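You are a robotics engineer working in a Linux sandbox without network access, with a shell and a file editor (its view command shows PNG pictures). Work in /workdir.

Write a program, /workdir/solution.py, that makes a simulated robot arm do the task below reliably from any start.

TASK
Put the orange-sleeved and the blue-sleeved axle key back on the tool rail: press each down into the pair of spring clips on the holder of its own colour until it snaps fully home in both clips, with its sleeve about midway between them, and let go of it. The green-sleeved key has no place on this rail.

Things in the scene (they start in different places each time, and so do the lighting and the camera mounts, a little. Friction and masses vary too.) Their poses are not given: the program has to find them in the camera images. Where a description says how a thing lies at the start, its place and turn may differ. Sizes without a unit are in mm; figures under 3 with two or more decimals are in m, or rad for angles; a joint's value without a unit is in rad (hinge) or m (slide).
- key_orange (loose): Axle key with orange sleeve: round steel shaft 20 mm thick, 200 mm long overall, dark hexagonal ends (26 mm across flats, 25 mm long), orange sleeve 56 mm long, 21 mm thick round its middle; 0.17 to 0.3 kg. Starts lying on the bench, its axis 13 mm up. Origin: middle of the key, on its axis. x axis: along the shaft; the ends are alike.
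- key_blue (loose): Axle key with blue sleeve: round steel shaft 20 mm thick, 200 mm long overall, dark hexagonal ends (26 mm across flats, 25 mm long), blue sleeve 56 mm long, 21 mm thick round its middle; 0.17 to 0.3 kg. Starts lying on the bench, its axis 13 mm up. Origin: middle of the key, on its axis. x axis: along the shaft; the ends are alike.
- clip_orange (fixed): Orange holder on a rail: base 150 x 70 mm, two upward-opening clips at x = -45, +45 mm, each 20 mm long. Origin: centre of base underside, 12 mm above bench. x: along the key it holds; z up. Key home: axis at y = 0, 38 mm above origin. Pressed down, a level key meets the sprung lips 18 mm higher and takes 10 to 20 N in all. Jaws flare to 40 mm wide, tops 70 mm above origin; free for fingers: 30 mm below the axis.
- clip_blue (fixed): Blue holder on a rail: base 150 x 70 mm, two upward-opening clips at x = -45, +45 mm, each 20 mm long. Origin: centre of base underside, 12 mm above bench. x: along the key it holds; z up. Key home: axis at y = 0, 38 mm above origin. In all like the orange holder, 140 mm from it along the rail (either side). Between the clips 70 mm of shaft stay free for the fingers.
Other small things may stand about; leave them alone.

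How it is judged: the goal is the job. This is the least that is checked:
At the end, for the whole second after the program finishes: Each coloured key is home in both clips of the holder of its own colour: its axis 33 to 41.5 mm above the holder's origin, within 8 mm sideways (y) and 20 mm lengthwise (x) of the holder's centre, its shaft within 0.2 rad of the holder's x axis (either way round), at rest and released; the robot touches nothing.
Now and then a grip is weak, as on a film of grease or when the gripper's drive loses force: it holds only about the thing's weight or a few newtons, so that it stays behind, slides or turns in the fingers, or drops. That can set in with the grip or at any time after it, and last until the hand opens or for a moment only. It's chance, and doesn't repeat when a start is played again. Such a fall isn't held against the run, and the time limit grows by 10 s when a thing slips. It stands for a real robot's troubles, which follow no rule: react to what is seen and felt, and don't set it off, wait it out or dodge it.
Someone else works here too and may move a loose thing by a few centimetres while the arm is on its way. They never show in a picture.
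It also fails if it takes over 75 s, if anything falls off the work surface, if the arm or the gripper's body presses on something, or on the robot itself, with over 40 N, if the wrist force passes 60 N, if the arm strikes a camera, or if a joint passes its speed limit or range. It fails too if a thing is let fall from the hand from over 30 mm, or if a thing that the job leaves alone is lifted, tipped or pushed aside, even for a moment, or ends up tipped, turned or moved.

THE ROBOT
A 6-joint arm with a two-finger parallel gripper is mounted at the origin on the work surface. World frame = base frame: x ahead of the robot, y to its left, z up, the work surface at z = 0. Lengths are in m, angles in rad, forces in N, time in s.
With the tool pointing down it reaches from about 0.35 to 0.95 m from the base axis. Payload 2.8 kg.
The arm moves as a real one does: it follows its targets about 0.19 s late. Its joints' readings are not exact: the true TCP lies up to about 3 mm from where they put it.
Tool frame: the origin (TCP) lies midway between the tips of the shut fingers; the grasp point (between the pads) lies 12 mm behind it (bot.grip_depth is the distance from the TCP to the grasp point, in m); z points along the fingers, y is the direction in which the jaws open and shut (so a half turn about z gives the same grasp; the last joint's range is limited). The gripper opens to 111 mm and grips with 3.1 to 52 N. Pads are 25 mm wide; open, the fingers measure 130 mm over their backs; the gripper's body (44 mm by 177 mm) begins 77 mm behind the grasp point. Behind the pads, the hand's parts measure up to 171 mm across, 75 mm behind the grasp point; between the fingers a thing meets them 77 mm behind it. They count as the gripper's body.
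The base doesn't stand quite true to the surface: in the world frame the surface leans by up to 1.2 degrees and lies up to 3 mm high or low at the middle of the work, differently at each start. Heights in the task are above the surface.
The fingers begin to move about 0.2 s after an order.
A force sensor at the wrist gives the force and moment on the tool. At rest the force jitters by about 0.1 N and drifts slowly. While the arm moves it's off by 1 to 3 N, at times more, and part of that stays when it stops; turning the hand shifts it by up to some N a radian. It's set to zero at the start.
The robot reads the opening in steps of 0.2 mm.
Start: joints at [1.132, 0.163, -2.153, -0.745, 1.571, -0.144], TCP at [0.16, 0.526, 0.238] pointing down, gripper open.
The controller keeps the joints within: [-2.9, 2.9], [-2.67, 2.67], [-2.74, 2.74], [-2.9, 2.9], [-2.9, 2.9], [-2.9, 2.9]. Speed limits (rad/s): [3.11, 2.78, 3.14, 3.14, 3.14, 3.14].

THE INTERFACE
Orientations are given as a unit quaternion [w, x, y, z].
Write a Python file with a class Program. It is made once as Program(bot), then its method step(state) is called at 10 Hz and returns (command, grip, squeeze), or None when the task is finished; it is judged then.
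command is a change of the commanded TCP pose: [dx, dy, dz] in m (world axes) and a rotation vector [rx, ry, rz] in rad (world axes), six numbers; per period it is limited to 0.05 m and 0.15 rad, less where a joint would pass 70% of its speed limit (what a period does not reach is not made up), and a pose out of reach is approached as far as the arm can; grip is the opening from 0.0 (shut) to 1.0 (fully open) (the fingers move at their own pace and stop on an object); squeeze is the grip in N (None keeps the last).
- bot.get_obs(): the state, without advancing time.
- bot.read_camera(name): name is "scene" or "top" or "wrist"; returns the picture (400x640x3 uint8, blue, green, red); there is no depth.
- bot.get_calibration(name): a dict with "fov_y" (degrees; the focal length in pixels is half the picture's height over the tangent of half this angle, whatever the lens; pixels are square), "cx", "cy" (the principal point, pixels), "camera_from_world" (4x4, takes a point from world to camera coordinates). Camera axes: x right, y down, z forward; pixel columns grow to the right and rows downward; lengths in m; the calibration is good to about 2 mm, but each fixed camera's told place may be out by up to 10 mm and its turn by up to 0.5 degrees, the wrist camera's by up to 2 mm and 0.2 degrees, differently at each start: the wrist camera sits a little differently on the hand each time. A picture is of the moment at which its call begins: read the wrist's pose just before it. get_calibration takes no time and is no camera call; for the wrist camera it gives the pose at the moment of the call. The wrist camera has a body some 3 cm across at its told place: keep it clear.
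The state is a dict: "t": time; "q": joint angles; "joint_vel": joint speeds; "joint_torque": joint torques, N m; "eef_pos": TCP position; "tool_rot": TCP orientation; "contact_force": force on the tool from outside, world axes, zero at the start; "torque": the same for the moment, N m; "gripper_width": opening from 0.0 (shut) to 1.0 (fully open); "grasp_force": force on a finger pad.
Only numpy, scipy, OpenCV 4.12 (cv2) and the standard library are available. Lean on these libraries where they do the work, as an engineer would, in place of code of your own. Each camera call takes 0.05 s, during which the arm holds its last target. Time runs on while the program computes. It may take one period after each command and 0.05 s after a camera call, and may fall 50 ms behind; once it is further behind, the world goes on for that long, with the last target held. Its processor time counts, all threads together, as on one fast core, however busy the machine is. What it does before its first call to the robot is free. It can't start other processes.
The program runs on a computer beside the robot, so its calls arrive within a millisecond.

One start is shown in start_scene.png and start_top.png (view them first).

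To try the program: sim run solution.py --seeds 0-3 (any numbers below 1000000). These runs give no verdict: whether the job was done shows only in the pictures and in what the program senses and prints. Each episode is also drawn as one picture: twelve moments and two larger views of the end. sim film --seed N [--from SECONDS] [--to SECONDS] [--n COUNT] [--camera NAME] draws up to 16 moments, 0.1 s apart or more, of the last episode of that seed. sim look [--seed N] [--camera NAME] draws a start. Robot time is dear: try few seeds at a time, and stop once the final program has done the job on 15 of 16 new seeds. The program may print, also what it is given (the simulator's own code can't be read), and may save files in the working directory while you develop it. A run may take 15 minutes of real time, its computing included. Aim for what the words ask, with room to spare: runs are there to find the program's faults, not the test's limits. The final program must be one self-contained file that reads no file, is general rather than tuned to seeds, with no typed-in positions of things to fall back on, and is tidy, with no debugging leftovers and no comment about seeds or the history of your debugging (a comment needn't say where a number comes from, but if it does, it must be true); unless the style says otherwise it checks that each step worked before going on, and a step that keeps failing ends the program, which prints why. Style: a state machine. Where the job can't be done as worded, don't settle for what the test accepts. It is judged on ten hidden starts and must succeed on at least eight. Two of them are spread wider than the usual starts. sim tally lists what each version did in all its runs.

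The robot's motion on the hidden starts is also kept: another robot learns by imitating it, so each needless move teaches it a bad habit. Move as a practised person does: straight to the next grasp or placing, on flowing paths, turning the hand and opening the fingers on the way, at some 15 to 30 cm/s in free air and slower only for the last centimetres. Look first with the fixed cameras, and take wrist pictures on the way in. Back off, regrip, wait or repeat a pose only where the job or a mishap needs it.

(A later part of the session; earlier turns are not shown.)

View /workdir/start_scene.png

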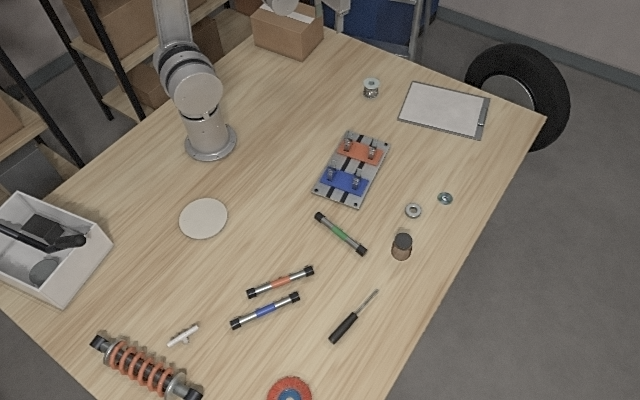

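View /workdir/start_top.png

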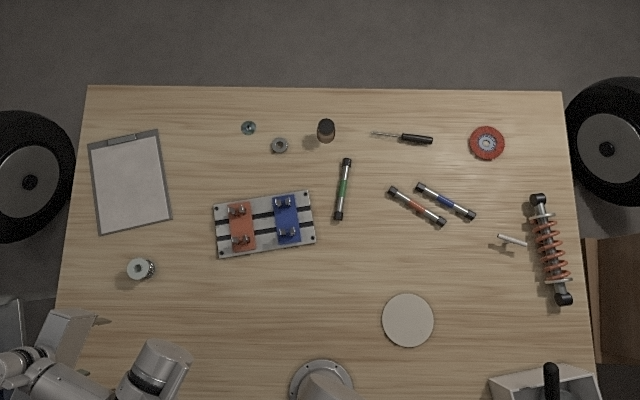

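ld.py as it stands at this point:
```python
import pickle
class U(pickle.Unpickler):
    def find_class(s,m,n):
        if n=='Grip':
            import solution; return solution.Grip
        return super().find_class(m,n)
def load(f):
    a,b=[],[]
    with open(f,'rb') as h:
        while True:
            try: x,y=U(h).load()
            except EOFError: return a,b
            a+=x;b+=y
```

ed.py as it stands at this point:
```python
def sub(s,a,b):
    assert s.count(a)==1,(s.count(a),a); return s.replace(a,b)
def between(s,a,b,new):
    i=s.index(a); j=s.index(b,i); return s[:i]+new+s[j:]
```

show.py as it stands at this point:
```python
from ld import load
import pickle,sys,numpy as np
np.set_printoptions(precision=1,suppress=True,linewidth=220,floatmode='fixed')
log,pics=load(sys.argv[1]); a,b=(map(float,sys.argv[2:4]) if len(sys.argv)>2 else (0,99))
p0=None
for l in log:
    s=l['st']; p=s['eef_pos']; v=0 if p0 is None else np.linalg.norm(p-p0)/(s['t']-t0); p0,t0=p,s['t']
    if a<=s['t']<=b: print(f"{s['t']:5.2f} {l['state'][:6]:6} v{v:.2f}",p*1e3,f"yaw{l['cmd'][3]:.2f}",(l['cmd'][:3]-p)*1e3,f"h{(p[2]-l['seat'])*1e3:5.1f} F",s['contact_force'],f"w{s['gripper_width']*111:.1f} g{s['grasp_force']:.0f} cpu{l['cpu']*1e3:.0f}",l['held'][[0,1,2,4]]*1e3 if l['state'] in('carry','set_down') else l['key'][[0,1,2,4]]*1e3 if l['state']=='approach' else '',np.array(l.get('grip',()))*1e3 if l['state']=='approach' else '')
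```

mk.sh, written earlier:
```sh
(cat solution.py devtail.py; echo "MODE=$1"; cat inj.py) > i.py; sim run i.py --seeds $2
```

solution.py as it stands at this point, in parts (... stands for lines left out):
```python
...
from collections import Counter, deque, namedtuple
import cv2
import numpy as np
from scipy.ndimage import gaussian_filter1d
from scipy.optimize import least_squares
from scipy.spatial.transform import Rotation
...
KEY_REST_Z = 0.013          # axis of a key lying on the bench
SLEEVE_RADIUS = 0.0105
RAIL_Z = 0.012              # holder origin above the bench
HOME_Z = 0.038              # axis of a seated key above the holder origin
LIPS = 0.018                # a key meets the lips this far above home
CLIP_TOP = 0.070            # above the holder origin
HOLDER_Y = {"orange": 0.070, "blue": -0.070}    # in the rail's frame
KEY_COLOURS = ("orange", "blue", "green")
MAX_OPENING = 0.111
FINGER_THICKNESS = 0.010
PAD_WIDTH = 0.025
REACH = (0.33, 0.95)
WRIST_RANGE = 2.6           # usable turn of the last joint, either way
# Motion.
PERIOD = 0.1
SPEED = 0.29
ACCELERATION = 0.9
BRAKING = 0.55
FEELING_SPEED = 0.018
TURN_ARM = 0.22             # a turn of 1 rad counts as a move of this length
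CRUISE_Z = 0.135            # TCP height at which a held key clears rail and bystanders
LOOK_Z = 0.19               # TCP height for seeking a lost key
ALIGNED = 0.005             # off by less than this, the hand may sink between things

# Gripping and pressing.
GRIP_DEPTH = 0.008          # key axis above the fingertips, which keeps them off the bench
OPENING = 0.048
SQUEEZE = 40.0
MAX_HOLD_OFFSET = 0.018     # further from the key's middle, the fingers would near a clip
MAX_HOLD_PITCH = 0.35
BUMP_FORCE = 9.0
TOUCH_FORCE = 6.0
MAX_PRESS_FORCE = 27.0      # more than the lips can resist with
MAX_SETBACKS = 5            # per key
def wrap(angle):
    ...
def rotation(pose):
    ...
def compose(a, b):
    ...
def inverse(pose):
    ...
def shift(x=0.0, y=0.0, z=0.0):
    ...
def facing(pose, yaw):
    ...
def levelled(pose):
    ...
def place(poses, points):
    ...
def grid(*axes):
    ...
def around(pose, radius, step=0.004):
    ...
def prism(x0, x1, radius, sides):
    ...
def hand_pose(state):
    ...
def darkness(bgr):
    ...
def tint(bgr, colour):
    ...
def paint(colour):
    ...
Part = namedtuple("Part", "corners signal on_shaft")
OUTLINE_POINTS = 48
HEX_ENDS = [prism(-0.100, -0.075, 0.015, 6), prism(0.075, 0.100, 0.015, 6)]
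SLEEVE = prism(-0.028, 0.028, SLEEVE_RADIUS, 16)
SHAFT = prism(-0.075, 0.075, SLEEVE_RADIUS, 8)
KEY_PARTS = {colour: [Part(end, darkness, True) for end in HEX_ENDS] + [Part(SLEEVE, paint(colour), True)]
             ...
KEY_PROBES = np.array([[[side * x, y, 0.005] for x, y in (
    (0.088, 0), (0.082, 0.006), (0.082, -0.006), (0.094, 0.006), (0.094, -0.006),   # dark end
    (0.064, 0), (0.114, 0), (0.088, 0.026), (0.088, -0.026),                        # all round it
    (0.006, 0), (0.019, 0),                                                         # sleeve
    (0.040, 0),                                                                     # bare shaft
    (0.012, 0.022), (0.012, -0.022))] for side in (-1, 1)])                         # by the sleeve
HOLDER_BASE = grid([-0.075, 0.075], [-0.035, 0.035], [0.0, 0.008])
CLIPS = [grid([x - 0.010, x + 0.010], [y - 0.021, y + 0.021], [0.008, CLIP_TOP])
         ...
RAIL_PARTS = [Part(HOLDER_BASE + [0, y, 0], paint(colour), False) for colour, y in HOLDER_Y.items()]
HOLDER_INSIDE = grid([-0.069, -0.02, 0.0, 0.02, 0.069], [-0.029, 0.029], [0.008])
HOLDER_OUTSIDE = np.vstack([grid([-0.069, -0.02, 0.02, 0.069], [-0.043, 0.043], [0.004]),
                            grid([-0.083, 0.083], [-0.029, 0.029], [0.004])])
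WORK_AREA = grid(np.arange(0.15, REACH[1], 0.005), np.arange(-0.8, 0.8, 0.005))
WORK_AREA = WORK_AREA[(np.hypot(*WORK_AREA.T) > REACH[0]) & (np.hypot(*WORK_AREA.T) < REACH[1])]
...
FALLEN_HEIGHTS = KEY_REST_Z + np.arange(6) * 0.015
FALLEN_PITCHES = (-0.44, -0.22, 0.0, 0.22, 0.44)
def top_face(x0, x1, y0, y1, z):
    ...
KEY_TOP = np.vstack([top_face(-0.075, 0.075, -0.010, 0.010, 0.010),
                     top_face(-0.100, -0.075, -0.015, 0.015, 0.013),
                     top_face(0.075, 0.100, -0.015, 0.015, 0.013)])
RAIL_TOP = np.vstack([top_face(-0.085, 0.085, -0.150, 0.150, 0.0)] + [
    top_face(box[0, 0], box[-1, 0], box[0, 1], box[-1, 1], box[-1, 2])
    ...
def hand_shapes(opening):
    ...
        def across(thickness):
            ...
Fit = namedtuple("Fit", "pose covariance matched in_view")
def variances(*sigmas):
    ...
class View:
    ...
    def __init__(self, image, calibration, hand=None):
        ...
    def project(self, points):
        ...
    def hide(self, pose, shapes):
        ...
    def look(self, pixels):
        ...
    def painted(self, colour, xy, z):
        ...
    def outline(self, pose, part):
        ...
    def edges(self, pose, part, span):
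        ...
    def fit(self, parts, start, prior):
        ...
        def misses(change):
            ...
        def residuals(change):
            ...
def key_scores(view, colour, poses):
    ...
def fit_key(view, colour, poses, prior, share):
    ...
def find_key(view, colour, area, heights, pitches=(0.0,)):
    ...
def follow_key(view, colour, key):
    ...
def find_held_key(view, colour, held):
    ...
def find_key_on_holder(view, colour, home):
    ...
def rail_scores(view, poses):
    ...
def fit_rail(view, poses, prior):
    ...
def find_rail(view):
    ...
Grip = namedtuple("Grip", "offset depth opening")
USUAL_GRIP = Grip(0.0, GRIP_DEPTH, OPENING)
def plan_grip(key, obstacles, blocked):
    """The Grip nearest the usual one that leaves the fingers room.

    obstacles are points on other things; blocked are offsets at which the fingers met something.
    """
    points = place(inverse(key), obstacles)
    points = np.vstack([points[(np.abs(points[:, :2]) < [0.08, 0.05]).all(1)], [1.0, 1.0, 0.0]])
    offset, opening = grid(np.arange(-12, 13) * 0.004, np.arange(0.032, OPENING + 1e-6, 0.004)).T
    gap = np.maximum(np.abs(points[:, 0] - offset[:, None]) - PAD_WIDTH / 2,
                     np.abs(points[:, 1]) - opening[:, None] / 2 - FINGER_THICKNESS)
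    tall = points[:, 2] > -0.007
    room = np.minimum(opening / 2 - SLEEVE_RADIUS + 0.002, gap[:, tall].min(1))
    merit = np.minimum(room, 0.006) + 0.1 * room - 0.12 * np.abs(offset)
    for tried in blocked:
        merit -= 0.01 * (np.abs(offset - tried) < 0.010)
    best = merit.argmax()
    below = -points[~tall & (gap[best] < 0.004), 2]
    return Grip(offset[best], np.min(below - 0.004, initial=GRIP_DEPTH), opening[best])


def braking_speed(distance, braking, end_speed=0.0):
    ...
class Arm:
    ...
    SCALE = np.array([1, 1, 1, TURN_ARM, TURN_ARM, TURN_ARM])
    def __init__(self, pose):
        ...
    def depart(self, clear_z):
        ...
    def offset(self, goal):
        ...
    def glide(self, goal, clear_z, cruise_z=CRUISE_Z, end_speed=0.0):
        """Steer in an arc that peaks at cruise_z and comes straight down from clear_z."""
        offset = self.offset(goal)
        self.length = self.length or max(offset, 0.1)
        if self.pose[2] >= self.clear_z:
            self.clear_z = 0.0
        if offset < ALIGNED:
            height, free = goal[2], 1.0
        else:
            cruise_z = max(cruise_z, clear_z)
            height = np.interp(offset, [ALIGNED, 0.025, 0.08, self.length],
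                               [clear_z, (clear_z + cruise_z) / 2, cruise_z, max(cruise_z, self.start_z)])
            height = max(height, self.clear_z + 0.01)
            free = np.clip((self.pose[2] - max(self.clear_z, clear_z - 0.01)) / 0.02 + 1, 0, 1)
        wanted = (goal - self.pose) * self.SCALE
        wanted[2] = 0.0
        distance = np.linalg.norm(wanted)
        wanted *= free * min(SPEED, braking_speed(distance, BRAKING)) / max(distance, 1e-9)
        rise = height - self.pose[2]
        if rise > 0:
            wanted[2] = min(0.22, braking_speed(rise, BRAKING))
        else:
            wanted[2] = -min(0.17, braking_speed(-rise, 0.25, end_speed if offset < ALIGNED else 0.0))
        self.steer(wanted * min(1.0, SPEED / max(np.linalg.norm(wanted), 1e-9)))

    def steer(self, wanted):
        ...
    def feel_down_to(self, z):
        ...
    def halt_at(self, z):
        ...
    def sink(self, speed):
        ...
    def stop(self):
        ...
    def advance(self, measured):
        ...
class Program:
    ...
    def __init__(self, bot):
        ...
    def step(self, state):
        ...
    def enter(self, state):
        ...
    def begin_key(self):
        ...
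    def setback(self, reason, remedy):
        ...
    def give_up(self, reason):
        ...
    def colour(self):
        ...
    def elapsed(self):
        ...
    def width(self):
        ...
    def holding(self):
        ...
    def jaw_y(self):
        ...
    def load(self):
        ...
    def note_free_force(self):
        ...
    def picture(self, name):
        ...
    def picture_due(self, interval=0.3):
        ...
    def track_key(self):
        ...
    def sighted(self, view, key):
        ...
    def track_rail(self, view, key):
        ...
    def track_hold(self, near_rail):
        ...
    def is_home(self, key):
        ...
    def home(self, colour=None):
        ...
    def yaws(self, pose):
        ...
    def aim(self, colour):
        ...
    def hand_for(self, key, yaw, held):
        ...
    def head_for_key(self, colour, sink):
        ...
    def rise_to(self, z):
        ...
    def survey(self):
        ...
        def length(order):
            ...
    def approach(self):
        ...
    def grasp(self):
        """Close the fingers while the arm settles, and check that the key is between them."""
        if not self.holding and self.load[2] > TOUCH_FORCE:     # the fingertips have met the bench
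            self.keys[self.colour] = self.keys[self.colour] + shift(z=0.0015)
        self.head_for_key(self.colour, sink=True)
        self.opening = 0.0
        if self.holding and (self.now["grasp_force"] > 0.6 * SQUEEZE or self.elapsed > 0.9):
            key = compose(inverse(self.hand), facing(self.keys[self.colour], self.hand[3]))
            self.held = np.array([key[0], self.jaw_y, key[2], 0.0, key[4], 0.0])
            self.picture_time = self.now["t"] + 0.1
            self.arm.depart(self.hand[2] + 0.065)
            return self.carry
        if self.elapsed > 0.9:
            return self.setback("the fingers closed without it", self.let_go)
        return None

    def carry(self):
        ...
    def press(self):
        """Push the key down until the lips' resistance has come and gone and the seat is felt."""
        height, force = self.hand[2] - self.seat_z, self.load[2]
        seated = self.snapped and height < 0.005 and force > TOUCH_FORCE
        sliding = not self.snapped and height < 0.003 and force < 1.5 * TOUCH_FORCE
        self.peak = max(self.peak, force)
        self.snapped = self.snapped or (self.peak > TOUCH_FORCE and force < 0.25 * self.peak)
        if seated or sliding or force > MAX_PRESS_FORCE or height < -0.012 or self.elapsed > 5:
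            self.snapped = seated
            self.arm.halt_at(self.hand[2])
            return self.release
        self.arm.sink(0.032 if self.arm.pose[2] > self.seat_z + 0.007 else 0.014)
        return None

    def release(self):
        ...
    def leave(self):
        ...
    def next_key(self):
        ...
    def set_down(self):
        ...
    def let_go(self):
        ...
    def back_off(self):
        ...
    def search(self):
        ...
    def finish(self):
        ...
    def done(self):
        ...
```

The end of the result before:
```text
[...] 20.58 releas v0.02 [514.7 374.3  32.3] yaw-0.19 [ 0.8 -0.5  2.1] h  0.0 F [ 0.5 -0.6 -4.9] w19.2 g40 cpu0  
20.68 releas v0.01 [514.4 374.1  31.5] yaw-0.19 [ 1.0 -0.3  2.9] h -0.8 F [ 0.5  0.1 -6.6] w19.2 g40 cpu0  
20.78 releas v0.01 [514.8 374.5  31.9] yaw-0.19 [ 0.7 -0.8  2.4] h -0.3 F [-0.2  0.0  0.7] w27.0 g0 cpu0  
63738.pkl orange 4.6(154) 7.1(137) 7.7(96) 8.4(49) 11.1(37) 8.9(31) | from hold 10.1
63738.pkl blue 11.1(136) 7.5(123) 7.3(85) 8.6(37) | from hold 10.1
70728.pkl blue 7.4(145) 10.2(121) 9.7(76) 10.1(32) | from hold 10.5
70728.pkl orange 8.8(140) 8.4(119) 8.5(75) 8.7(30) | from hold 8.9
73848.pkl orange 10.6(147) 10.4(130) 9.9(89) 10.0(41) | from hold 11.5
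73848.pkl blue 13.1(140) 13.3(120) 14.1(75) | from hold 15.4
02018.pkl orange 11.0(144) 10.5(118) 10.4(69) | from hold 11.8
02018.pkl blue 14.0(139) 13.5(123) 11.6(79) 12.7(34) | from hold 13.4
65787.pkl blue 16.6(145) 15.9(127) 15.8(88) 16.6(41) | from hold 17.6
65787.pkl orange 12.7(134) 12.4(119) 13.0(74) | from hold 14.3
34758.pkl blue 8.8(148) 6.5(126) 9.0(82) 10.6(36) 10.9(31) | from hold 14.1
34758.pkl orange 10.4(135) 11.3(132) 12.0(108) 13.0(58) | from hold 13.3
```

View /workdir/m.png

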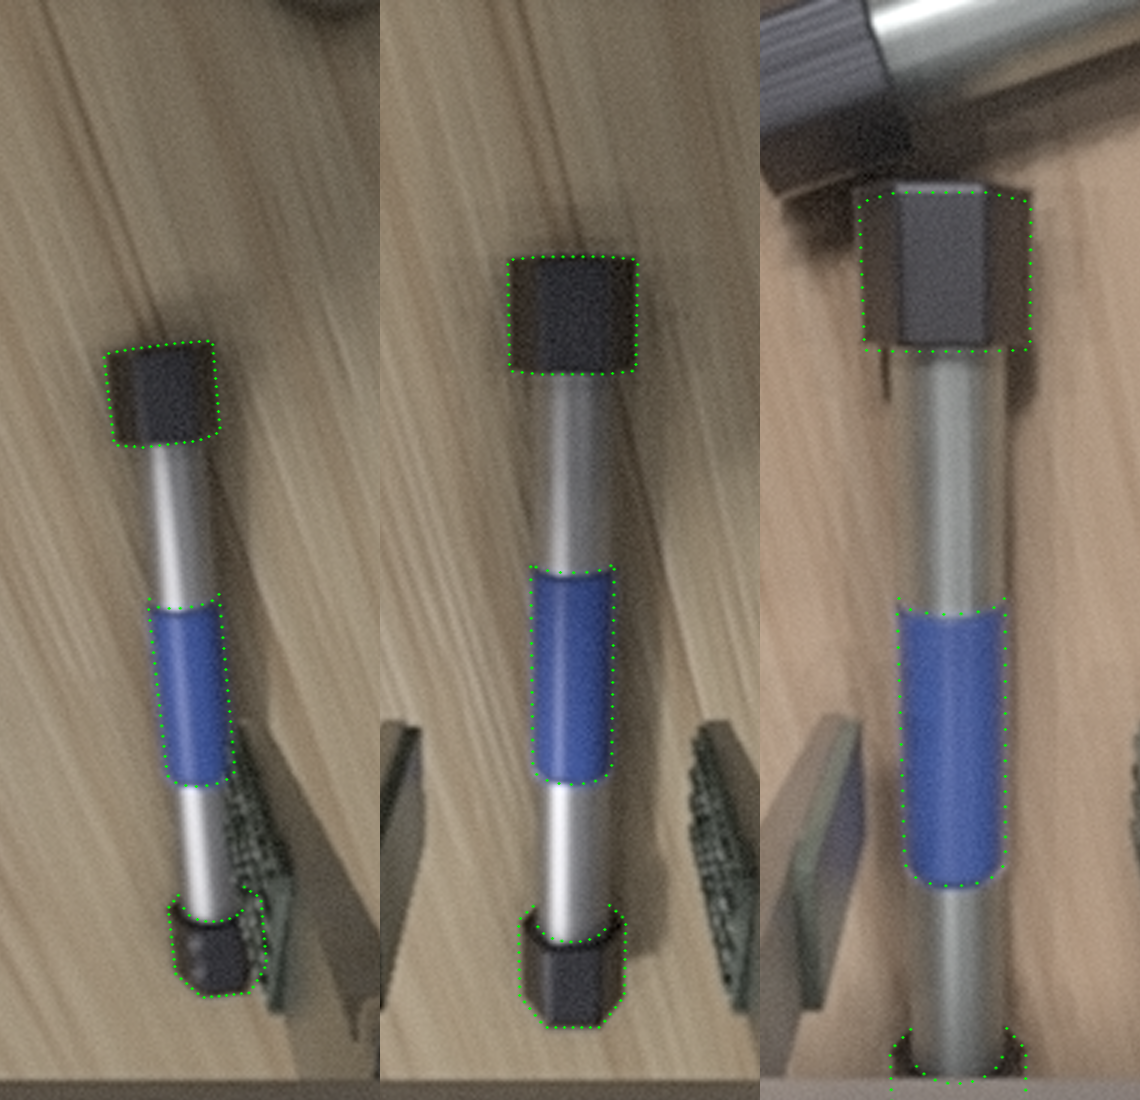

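```bash
cd /workdir; python3 - <<'E'
from ld import load
import numpy as np
np.set_printoptions(precision=2,suppress=True)
log,_=load('data/r_1799218868741163738.pkl')
for l in log[8:30:2]: s=l['st']; print(round(s['t'],1),np.hypot(*s['eef_pos'][:2]).round(3),np.hypot(*l['cmd'][:2]).round(3),s['q'])
from ed import *
s=open('solution.py').read()
s=sub(s,'''        rise = height - self.pose[2]
''','''        # Swing round the base rather than cut through where the arm can't fold any further.
        radius = np.hypot(*self.pose[:2])
        room = max(radius - min(INNER_RADIUS, np.hypot(*goal[:2]) - 0.002), 0.0)
        excess = -wanted[:2] @ self.pose[:2] / radius - braking_speed(room, BRAKING)
        wanted[:2] += max(excess, 0.0) * self.pose[:2] / radius
        rise = height - self.pose[2]
''')
s=sub(s,"CRUISE_Z = 0.135 ","INNER_RADIUS = 0.38         # paths keep this far from the base axis\nCRUISE_Z = 0.135 ")
s=sub(s,'''        seated = self.snapped and height < 0.005 and force > TOUCH_FORCE
        sliding = not self.snapped and height < 0.003 and force < 1.5 * TOUCH_FORCE
        self.peak = max(self.peak, force)
        self.snapped = self.snapped or (self.peak > TOUCH_FORCE and force < 0.25 * self.peak)
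''','''        self.peak = max(self.peak, force)
        self.snapped = self.snapped or (self.peak > TOUCH_FORCE and force < min(0.4 * self.peak, 4.0))
        seated = self.snapped and height < 0.005 and force > TOUCH_FORCE
        sliding = not self.snapped and height < 0.002 and max(force, 0.7 * self.peak) < 1.4 * TOUCH_FORCE
''')
s=sub(s,"GRIP_DEPTH = 0.008 ","GRIP_DEPTH = 0.007 ")
s=sub(s,"shift(z=0.0015)","shift(z=0.0025)")
s=sub(s,"np.min(below - 0.004, initial","np.min(below - 0.0045, initial")
s=sub(s,"tall = points[:, 2] > -0.007","tall = points[:, 2] > -0.008")
open('solution.py','w').write(s)
E
cat solution.py devtail.py > dev.py; sim run dev.py --seeds 13-13; bash mk.sh "('drop0.07','drop0.25')" 11-11;  bash mk.sh "('drop0.14','drop0.05')" 14-15
```

```text
1.0 0.454 0.408 [ 0.94 -0.03 -2.42 -0.82  1.57  0.  ]
1.2 0.421 0.379 [ 0.84 -0.1  -2.5  -0.84  1.57  0.04]
1.4 0.391 0.355 [ 0.73 -0.16 -2.58 -0.85  1.57  0.06]
1.6 0.365 0.337 [ 0.61 -0.22 -2.65 -0.86  1.57  0.07]
1.8 0.345 0.325 [ 0.47 -0.27 -2.71 -0.87  1.57  0.07]
2.0 0.334 0.321 [ 0.32 -0.3  -2.74 -0.87  1.57  0.06]
2.2 0.332 0.324 [ 0.17 -0.3  -2.74 -0.87  1.57  0.04]
2.4 0.333 0.334 [ 0.02 -0.29 -2.74 -0.88  1.57  0.03]
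2.6 0.339 0.351 [-0.12 -0.23 -2.74 -0.94  1.57  0.03]
2.8 0.35 0.374 [-0.25 -0.15 -2.73 -1.    1.57  0.03]
3.0 0.37 0.402 [-0.36 -0.06 -2.7  -1.06  1.57  0.05]
seed 13: ran (19.87 s, 0.07 s of it while the program computed)
  peaks (forces smoothed over 0.04 s; joint_speed as a share of its limit): {'wrist_N': 23.03, 'joint_speed': 0.4}; upsets: ['key_orange was moved 32 mm at 2.0 s']
  printed:
    data/r_1799219028001198214.pkl
       seat h=-1.0 peak=19 held=[ 1.8 -0.3 11.4 23.4] F=[-9.  0. 14.]
       home error [0.2 0.7 0.7 3.1 6.6] snapped True
    10.4 s, blue key: home
       key jump 46 mm t=11.0 z=0.137 seen=False
       seat h=-1.9 peak=18 held=[-0.6 -0.4  7.  33.2] F=[-8. -1.  7.]
       home error [ 0.6  0.8 -0.5 -1.3  9.6] snapped True
    18.2 s, orange key: home
    survey@0.0 approach@0.0 grasp@4.2 carry@4.7 press@7.9 release@9.4 leave@9.8 approach@10.4 grasp@12.6 carry@13.1 press@15.7 release@17.2 leave@17.6 finish@18.2 done@18.6
seed 13 drawn, picture: /workdir/pics/film_30_13.png
1 run
seed 11: ran (38.69 s, 0.84 s of it while the program computed)
  peaks (forces smoothed over 0.04 s; joint_speed as a share of its limit): {'wrist_N': 26.03, 'joint_speed': 0.4}
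  printed:
    data/r_1799219074657902453.pkl
    8.6 s, orange key: slipped out of the fingers
       miss t=9.6 z=0.134 d=0.003
       miss t=10.3 z=0.094 d=0.002
       seat h=0.1 peak=17 held=[  0.2   0.1   6.  -10.2] F=[-9. -7. 14.]
       home error [-2.8  1.5 -0.6  1.2  0.8] snapped True
    14.2 s, orange key: home
    20.0 s, blue key: slipped out of the fingers
    23.8 s, blue key: sits badly in the fingers
       seat h=-0.6 peak=18 held=[ 0.4  0.1  9.  30.5] F=[-8. -2. 15.]
       home error [-1.9 -0.2 -0.5 -0.1 -6.6] snapped True
    37.0 s, blue key: home
    survey@0.0 approach@0.0 grasp@5.0 carry@5.5 search@8.6 approach@9.3 grasp@11.3 carry@11.8 press@11.9 release@13.2 leave@13.6 approach@14.2 grasp@17.2 carry@17.7 search@20.0 approach@20.8 grasp@23.3 carry@23.8 set_down@23.8 let_go@27.4 search@27.9 approach@28.8 grasp@30.6 carry@31.1 press@34.6 release@36.0 leave@36.4 finish@37.0 done@37.4
seed 11 drawn, picture: /workdir/pics/film_31_11.png
1 run
seed 14: ran (31.82 s, 1.18 s of it while the program computed)
  peaks (forces smoothed over 0.04 s; joint_speed as a share of its limit): {'wrist_N': 21.23, 'joint_speed': 0.26}
  printed:
    data/r_1799219177922621851.pkl
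       hold miss t=8.6
    8.7 s, orange key: slipped out of the fingers
       seat h=-0.7 peak=20 held=[-16.1   0.1   6.1  18.2] F=[-10.  -2.  13.]
       home error [-0.6 -0.1 -1.8 -3.1 -7.9] snapped True
    16.7 s, orange key: home
    23.1 s, blue key: slipped out of the fingers
       miss t=24.6 z=0.112 d=0.003
       miss t=24.9 z=0.087 d=0.001
       seat h=-1.1 peak=16 held=[-0.3  0.2  6.3 -1.4] F=[-8. -5. 11.]
       home error [ -1.    0.4  -1.2 -18.   -4.1] snapped True
    30.2 s, blue key: home
    survey@0.0 approach@0.0 grasp@5.2 carry@5.7 search@8.7 approach@9.5 grasp@12.2 carry@12.6 press@14.4 release@15.7 leave@16.1 approach@16.7 grasp@19.5 carry@20.0 search@23.1 approach@23.9 grasp@27.3 carry@27.8 press@27.9 release@29.2 leave@29.6 finish@30.2 done@30.5
seed 15: ran (39.62 s, 0.57 s of it while the program computed)
  peaks (forces smoothed over 0.04 s; joint_speed as a share of its limit): {'wrist_N': 26.69, 'joint_speed': 0.42}
  printed:
    data/r_1799219177983553558.pkl
       key jump 5 mm t=3.8 z=0.087 seen=True
       hold miss t=8.1
    8.3 s, orange key: slipped out of the fingers
    12.0 s, orange key: sits badly in the fingers
       seat h=-2.1 peak=17 held=[ 1.4  2.4 11.4 30.7] F=[-7. -9. 17.]
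       home error [ 0.2  0.3 -2.7  0.9  0.1] snapped True
    25.7 s, orange key: home
    33.1 s, blue key: slipped out of the fingers
       seat h=-1.8 peak=13 held=[-0.   2.5  6.5  7.1] F=[-6. -8.  8.]
       home error [ 2.  -0.8 -0.2  4.7 11.3] snapped True
    38.0 s, blue key: home
    survey@0.0 approach@0.0 grasp@4.6 carry@5.1 search@8.3 approach@9.1 grasp@11.6 carry@12.0 set_down@12.0 let_go@16.1 search@16.6 approach@17.5 grasp@19.4 carry@19.9 press@23.2 release@24.7 leave@25.1 approach@25.7 grasp@28.9 carry@29.4 search@33.1 approach@33.9 grasp@35.4 carry@35.9 press@35.9 release@37.0 leave@37.4 finish@38.0 done@38.3
seed 14 drawn, picture: /workdir/pics/film_33_14.png
seed 15 drawn, picture: /workdir/pics/film_33_15.png
2 run
```

View /workdir/pics/film_33_15.png

```bash
cd /workdir; python3 show.py data/r_1799219177922621851.pkl 23.8 28 | cut -c1-200; python3 show.py data/r_1799219177983553558.pkl 2.9 4.7; cat > t7.py <<'E'
from ld import load
import solution
from solution import *
info=[]
f0=View.fit
def f2(s,*a,**k):
    r=f0(s,*a,**k); info.append(r); return r
View.fit=f2
def draw(im,v,pose,parts,col):
    for p in parts:
        for q in v.outline(pose,p)[1]: cv2.circle(im,tuple((q*16).round().astype(int)),9,col,-1,cv2.LINE_AA,4)
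ims=[]
for f,a,b in (('data/r_1799219177922621851.pkl',23.8,25.6),('data/r_1799219074657902453.pkl',9.3,10.5)):
    log,pics=load(f)
    for p in pics:
        if p['n']=='wrist' and a<p['obs']['t']<b:
            v=View(p['img'],p['cal'],hand_pose(p['obs'])); v.hide(v.hand,hand_shapes(p['obs']['gripper_width']*.111)); info.clear()
            k=follow_key(v,p['colour'],p['keys'][p['colour']]); print(p['obs']['t'],k is not None,[(r.matched,r.in_view) for r in info], key_scores(v,p['colour'],p['keys'][p['colour']][None]))
            im=p['img'].copy(); draw(im,v,info[0].pose if info else p['keys'][p['colour']],KEY_PARTS['blue'],(0,255,0)); ims.append(im[:,170:470])
ims=(ims*2)[:10]
cv2.imwrite('m.png',np.vstack([np.hstack(ims[:5]),np.hstack(ims[5:])]))
E
python3 t7.py
```

View /workdir/m.png

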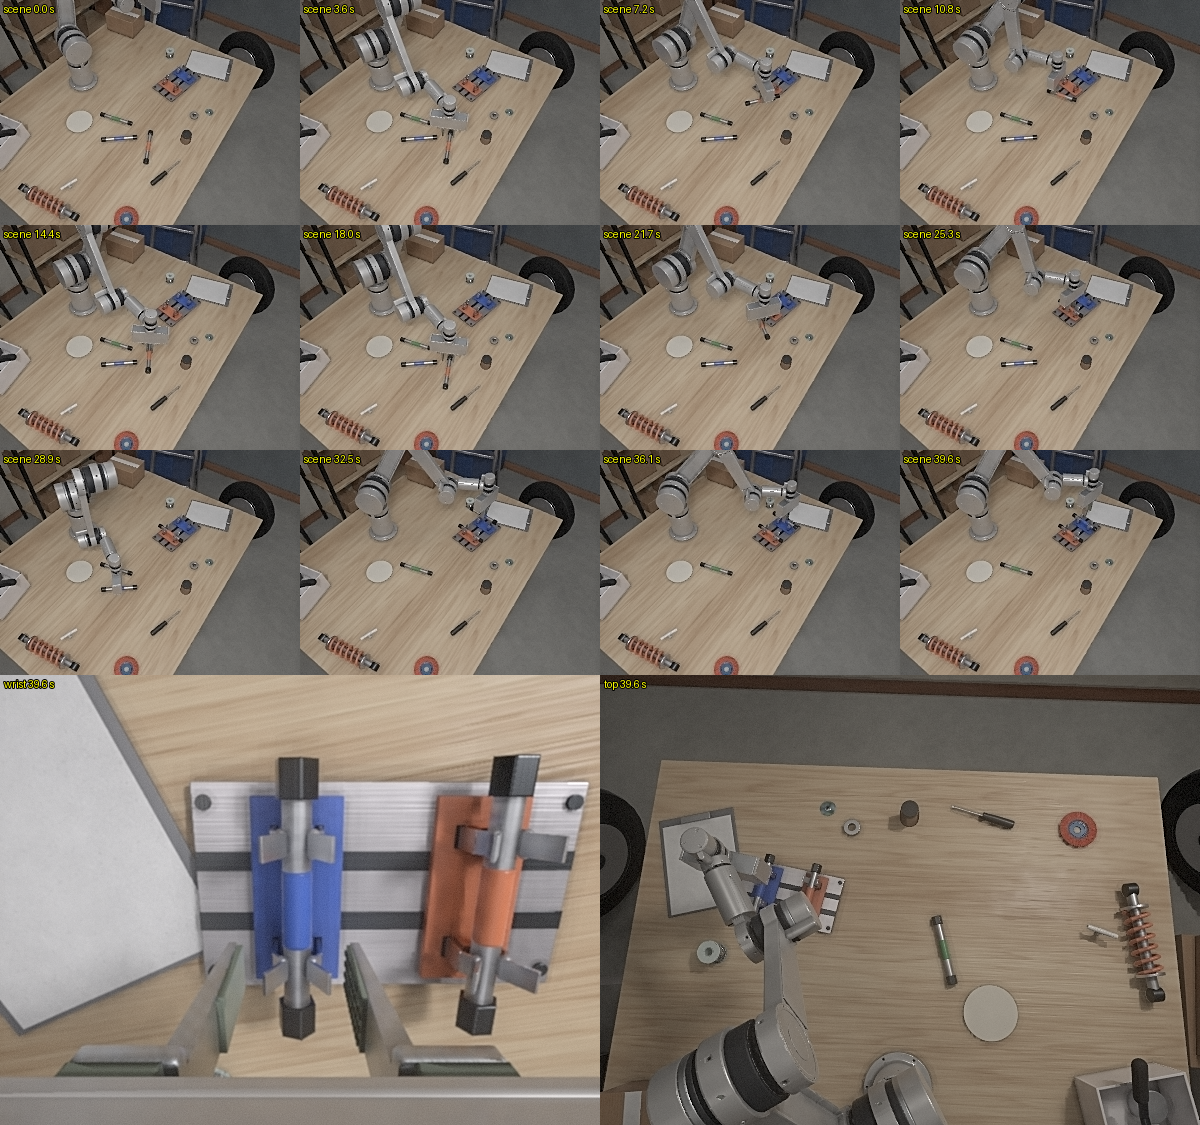

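```text
23.81 search v0.10 [593.7 310.1 131.3] yaw0.14 [-1.1 -0.5  3.7] h 88.8 F [-0.2  0.3  0.7] w48.0 g0 cpu0  
23.91 approa v0.04 [593.4 310.2 134.9] yaw0.13 [-2.3 -1.0 -8.6] h 92.4 F [0.1 0.6 0.6] w48.0 g0 cpu474 [589.6 309.0  64.3  -1.2] [ 0.0  7.0 48.0]
24.25 approa v0.00 [592.5 309.8 134.3] yaw0.12 [ -2.9  -0.9 -23.9] h 91.8 F [ 0.1  0.3 -0.3] w48.0 g0 cpu33 [589.6 309.2  64.3   1.3] [ 0.0  7.0 48.0]
24.40 approa v0.02 [594.5 310.6 135.5] yaw0.12 [ -4.9  -1.7 -38.5] h 93.0 F [-0.3  0.3  1.2] w48.0 g0 cpu2 [589.6 309.2  64.3   1.3] [ 0.0  7.0 48.0]
24.50 approa v0.07 [595.4 311.0 128.7] yaw0.12 [ -5.8  -2.0 -42.7] h 86.2 F [0.2 1.6 0.8] w48.0 g0 cpu0 [589.6 309.2  64.3   1.3] [ 0.0  7.0 48.0]
24.60 approa v0.17 [592.6 309.9 111.8] yaw0.12 [ -3.0  -0.9 -34.1] h 69.3 F [-0.3  0.5  0.3] w48.0 g0 cpu410 [589.6 309.2  64.3   1.3] [ 0.0  7.0 48.0]
24.92 approa v0.08 [589.7 309.7  86.7] yaw0.12 [-0.1 -0.8 -8.4] h 44.2 F [-0.3  0.5  0.4] w48.0 g0 cpu326 [589.6 309.2  64.3   1.3] [ 0.0  7.0 48.0]
25.18 approa v0.03 [589.4 309.7  78.7] yaw0.12 [ 0.2 -0.8  9.1] h 36.2 F [ 0.3  0.1 -0.5] w48.0 g0 cpu0 [589.6 309.2  64.3   1.3] [ 0.0  7.0 48.0]
25.28 approa v0.01 [589.2 309.7  78.1] yaw0.12 [ 0.4 -0.8 28.3] h 35.6 F [ 0.0  0.1 -0.2] w48.0 g0 cpu0 [589.6 309.2  64.3   1.3] [ 0.0  7.0 48.0]
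25.38 approa v0.01 [589.1 309.7  79.5] yaw0.12 [ 0.5 -0.7 44.8] h 37.0 F [-0.3 -0.8 -1.7] w48.0 g0 cpu2 [589.6 309.2  64.3   1.3] [ 0.0  7.0 48.0]
25.48 approa v0.09 [586.9 308.8  88.2] yaw0.12 [ 2.7  0.7 45.0] h 45.6 F [ 1.3 -1.1 -1.9] w48.0 g0 cpu368 [589.3 311.2  65.7  -5.5] [ 0.0  7.0 48.0]
25.77 approa v0.12 [588.7 309.5 123.6] yaw0.13 [0.8 0.9 9.4] h 81.1 F [-0.2  0.6 -0.1] w48.0 g0 cpu0 [589.3 311.2  65.7  -5.5] [ 0.0  7.0 48.0]
25.88 approa v0.02 [587.9 309.2 125.1] yaw0.14 [ 1.5  1.6 -1.1] h 82.6 F [-0.0  0.1 -0.4] w48.0 g0 cpu67 [589.5 310.5  64.8  -4.6] [ 0.0  7.0 48.0]
26.02 approa v0.04 [589.6 309.9 131.6] yaw0.14 [ -0.1   0.5 -23.1] h 89.1 F [-0.1 -0.5  0.8] w48.0 g0 cpu3 [589.5 310.5  64.8  -4.6] [ 0.0  7.0 48.0]
26.12 approa v0.00 [589.8 310.0 131.3] yaw0.14 [ -0.3   0.4 -35.8] h 88.8 F [-0.4  0.0 -0.0] w48.0 g0 cpu3 [589.5 310.5  64.8  -4.6] [ 0.0  7.0 48.0]
26.23 approa v0.06 [592.8 311.7 126.5] yaw0.14 [ -3.4  -1.3 -41.4] h 83.9 F [1.0 1.0 1.3] w48.0 g0 cpu53 [589.4 310.5  64.7  -3.5] [ 0.0  7.0 48.0]
26.38 approa v0.15 [591.7 311.7 103.5] yaw0.14 [ -2.3  -1.3 -26.5] h 61.0 F [ 0.8  0.1 -0.4] w48.0 g0 cpu0 [589.4 310.5  64.7  -3.5] [ 0.0  7.0 48.0]
26.48 approa v0.12 [590.2 311.1  91.9] yaw0.14 [ -0.7  -0.7 -20.4] h 49.4 F [-0.7 -0.1 -0.8] w48.0 g0 cpu0 [589.4 310.5  64.7  -3.5] [ 0.0  7.0 48.0]
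26.57 approa v0.08 [590.1 311.1  84.1] yaw0.14 [ -0.7  -0.8 -14.4] h 41.6 F [ 0.2  0.4 -0.0] w48.0 g0 cpu1 [589.4 310.5  64.7  -3.5] [ 0.0  7.0 48.0]
26.68 approa v0.07 [589.9 311.0  77.3] yaw0.14 [-0.5 -0.7 -9.4] h 34.7 F [ 0.3  0.3 -0.9] w48.0 g0 cpu2 [589.4 310.5  64.7  -3.5] [ 0.0  7.0 48.0]
26.77 approa v0.05 [589.5 310.9  72.4] yaw0.14 [-0.1 -0.6 -6.3] h 29.9 F [-0.2 -0.2  0.4] w48.0 g0 cpu1 [589.4 310.5  64.7  -3.5] [ 0.0  7.0 48.0]
26.88 approa v0.02 [589.7 310.9  70.3] yaw0.14 [-0.3 -0.6 -6.0] h 27.7 F [-0.5 -0.5  0.0] w48.0 g0 cpu0 [589.4 310.5  64.7  -3.5] [ 0.0  7.0 48.0]
26.98 approa v0.01 [589.9 311.1  68.9] yaw0.14 [-0.5 -0.7 -6.4] h 26.4 F [-0.8 -0.1  0.1] w48.0 g0 cpu0 [589.4 310.5  64.7  -3.5] [ 0.0  7.0 48.0]
27.07 approa v0.02 [589.9 311.1  67.2] yaw0.14 [-0.5 -0.7 -6.5] h 24.6 F [ 0.0  0.4 -0.2] w48.0 g0 cpu2 [589.4 310.5  64.7  -3.5] [ 0.0  7.0 48.0]
27.18 approa v0.02 [589.8 311.0  65.0] yaw0.14 [-0.3 -0.6 -6.1] h 22.5 F [0.3 0.0 0.0] w48.0 g0 cpu0 [589.4 310.5  64.7  -3.5] [ 0.0  7.0 48.0]
27.27 grasp  v0.02 [589.7 311.0  63.0] yaw0.14 [-0.3 -0.6 -5.2] h 20.4 F [ 0.2 -0.4  0.1] w48.0 g0 cpu2  
27.38 grasp  v0.02 [589.6 310.9  61.0] yaw0.14 [-0.2 -0.6 -3.3] h 18.5 F [ 1.0  0.1 -0.2] w48.0 g0 cpu2  
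27.48 grasp  v0.02 [589.5 310.9  59.3] yaw0.14 [-0.0 -0.5 -1.6] h 16.8 F [0.7 0.2 0.1] w48.0 g0 cpu0  
27.57 grasp  v0.01 [589.4 310.8  58.4] yaw0.14 [-0.0 -0.5 -0.7] h 15.9 F [ 0.4  0.3 -0.1] w40.5 g0 cpu3  
27.68 grasp  v0.00 [589.5 310.9  58.4] yaw0.14 [-0.1 -0.5 -0.6] h 15.8 F [0.3 0.4 0.3] w28.7 g0 cpu1  
27.77 carry  v0.01 [589.8 310.2  58.4] yaw0.14 [ 3.4 -0.5  7.2] h 15.9 F [ 0.6 -3.0 -0.3] w19.2 g40 cpu3 [-0.3  0.2  6.3 -1.4] 
27.88 press  v0.00 [589.8 310.2  58.4] yaw0.14 [ 3.4 -0.5  3.9] h 17.2 F [ 0.1 -2.4  0.1] w19.2 g40 cpu0  
27.98 press  v0.00 [589.6 310.2  58.3] yaw0.14 [ 3.5 -0.5  0.9] h 17.1 F [ 2.0 -1.2  5.6] w19.2 g40 cpu0  
 2.92 approa v0.29 [547.6 -29.0 154.8] yaw1.97 [ 44.2 -67.1 -15.4] h154.8 F [-0.1 -0.2 -0.5] w48.0 g0 cpu0 [ 635.2 -158.4   13.0   -0.0] [ 0.0  7.0 48.0]
 3.02 approa v0.28 [563.7 -52.1 151.0] yaw1.99 [ 43.1 -65.4 -15.9] h151.0 F [ 0.5 -0.3  1.6] w48.0 g0 cpu0 [ 635.2 -158.4   13.0   -0.0] [ 0.0  7.0 48.0]
 3.12 approa v0.28 [579.8 -75.2 147.2] yaw2.00 [ 37.7 -63.5 -19.4] h147.2 F [ 0.3 -1.2  0.1] w48.0 g0 cpu145 [ 635.7 -174.7    2.1   14.2] [ 0.0  7.0 48.0]
 3.27 approa v0.25 [ 600.0 -105.6  140.7] yaw2.01 [ 25.8 -49.6 -23.6] h140.7 F [-0.8  0.1  0.0] w48.0 g0 cpu0 [ 635.7 -174.7    2.1   14.2] [ 0.0  7.0 48.0]
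 3.37 approa v0.20 [ 610.1 -122.2  136.8] yaw2.02 [ 21.6 -44.6 -32.4] h136.8 F [-0.5  0.6  1.0] w48.0 g0 cpu0 [ 635.7 -174.7    2.1   14.2] [ 0.0  7.0 48.0]
 3.47 approa v0.21 [ 619.6 -139.5  130.1] yaw2.03 [ 14.3 -32.9 -42.5] h130.1 F [-0.4  0.8  1.4] w48.0 g0 cpu51 [ 634.1 -172.7    1.0   21.8] [ 0.0  7.0 48.0]
 3.62 approa v0.18 [ 626.4 -158.0  111.3] yaw2.03 [  7.7 -14.7 -40.7] h111.3 F [-1.2  1.3 -0.1] w48.0 g0 cpu2 [ 634.1 -172.7    1.0   21.8] [ 0.0  7.0 48.0]
 3.72 approa v0.13 [ 630.3 -165.1  101.0] yaw2.03 [  3.8  -7.6 -47.4] h101.0 F [-2.4  1.3  1.9] w48.0 g0 cpu0 [ 634.1 -172.7    1.0   21.8] [ 0.0  7.0 48.0]
 3.82 approa v0.15 [ 632.4 -169.0   87.1] yaw2.03 [ -0.2   0.8 -49.1] h 87.1 F [-1.4  1.1 -0.3] w48.0 g0 cpu112 [ 632.2 -168.2    3.9   23.3] [ 0.0  7.0 48.0]
 3.97 approa v0.16 [ 632.1 -170.0   63.0] yaw2.03 [  0.1   1.9 -38.1] h 63.0 F [-0.3  0.0  0.8] w48.0 g0 cpu0 [ 632.2 -168.2    3.9   23.3] [ 0.0  7.0 48.0]
 4.07 approa v0.12 [ 632.7 -170.3   51.4] yaw2.03 [ -0.5   2.1 -37.2] h 51.4 F [-0.2  0.1  0.4] w48.0 g0 cpu2 [ 632.2 -168.2    3.9   23.3] [ 0.0  7.0 48.0]
 4.17 approa v0.12 [ 632.6 -170.2   39.1] yaw2.02 [ -0.7   3.1 -33.0] h 39.1 F [ 0.1  0.3 -0.1] w48.0 g0 cpu80 [ 631.8 -167.1    3.9   23.5] [ 0.0  7.0 48.0]
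 4.32 approa v0.13 [ 630.3 -169.3   19.8] yaw2.02 [  1.6   2.2 -19.4] h 19.8 F [-0.3 -1.3 -0.3] w48.0 g0 cpu1 [ 631.8 -167.1    3.9   23.5] [ 0.0  7.0 48.0]
 4.42 approa v0.07 [ 630.7 -169.5   12.3] yaw2.02 [  1.1   2.4 -15.0] h 12.3 F [ 0.3 -0.9  0.5] w48.0 g0 cpu0 [ 631.8 -167.1    3.9   23.5] [ 0.0  7.0 48.0]
 4.52 approa v0.06 [ 631.2 -169.5    6.4] yaw2.02 [ 0.6  2.3 -9.5] h  6.4 F [-1.0 -0.5  0.3] w48.0 g0 cpu0 [ 631.8 -167.1    3.9   23.5] [ 0.0  7.0 48.0]
 4.62 grasp  v0.05 [ 631.2 -168.9    1.3] yaw2.02 [ 0.6  1.8 -4.4] h  1.3 F [-0.1 -0.4  0.4] w48.0 g0 cpu1  
23.9083 False [] [0.]
24.25 True [(array([29, 34, 20]), array([48, 48, 48]))] [0.55754836]
24.6 False [(array([18, 34, 21]), array([48, 48, 48]))] [0.53156385]
24.9167 False [(array([ 7, 33, 17]), array([29, 48, 48]))] [0.16291787]
25.4833 True [(array([11, 32, 27]), array([32, 48, 48]))] [0.39113128]
9.625 False [(array([32, 18, 25]), array([48, 48, 48]))] [0.55016537]
9.9417 True [(array([33, 21, 27]), array([48, 48, 48]))] [0.54522807]
10.2917 False [(array([31, 17, 16]), array([48, 37, 48]))] [0.54189663]
```

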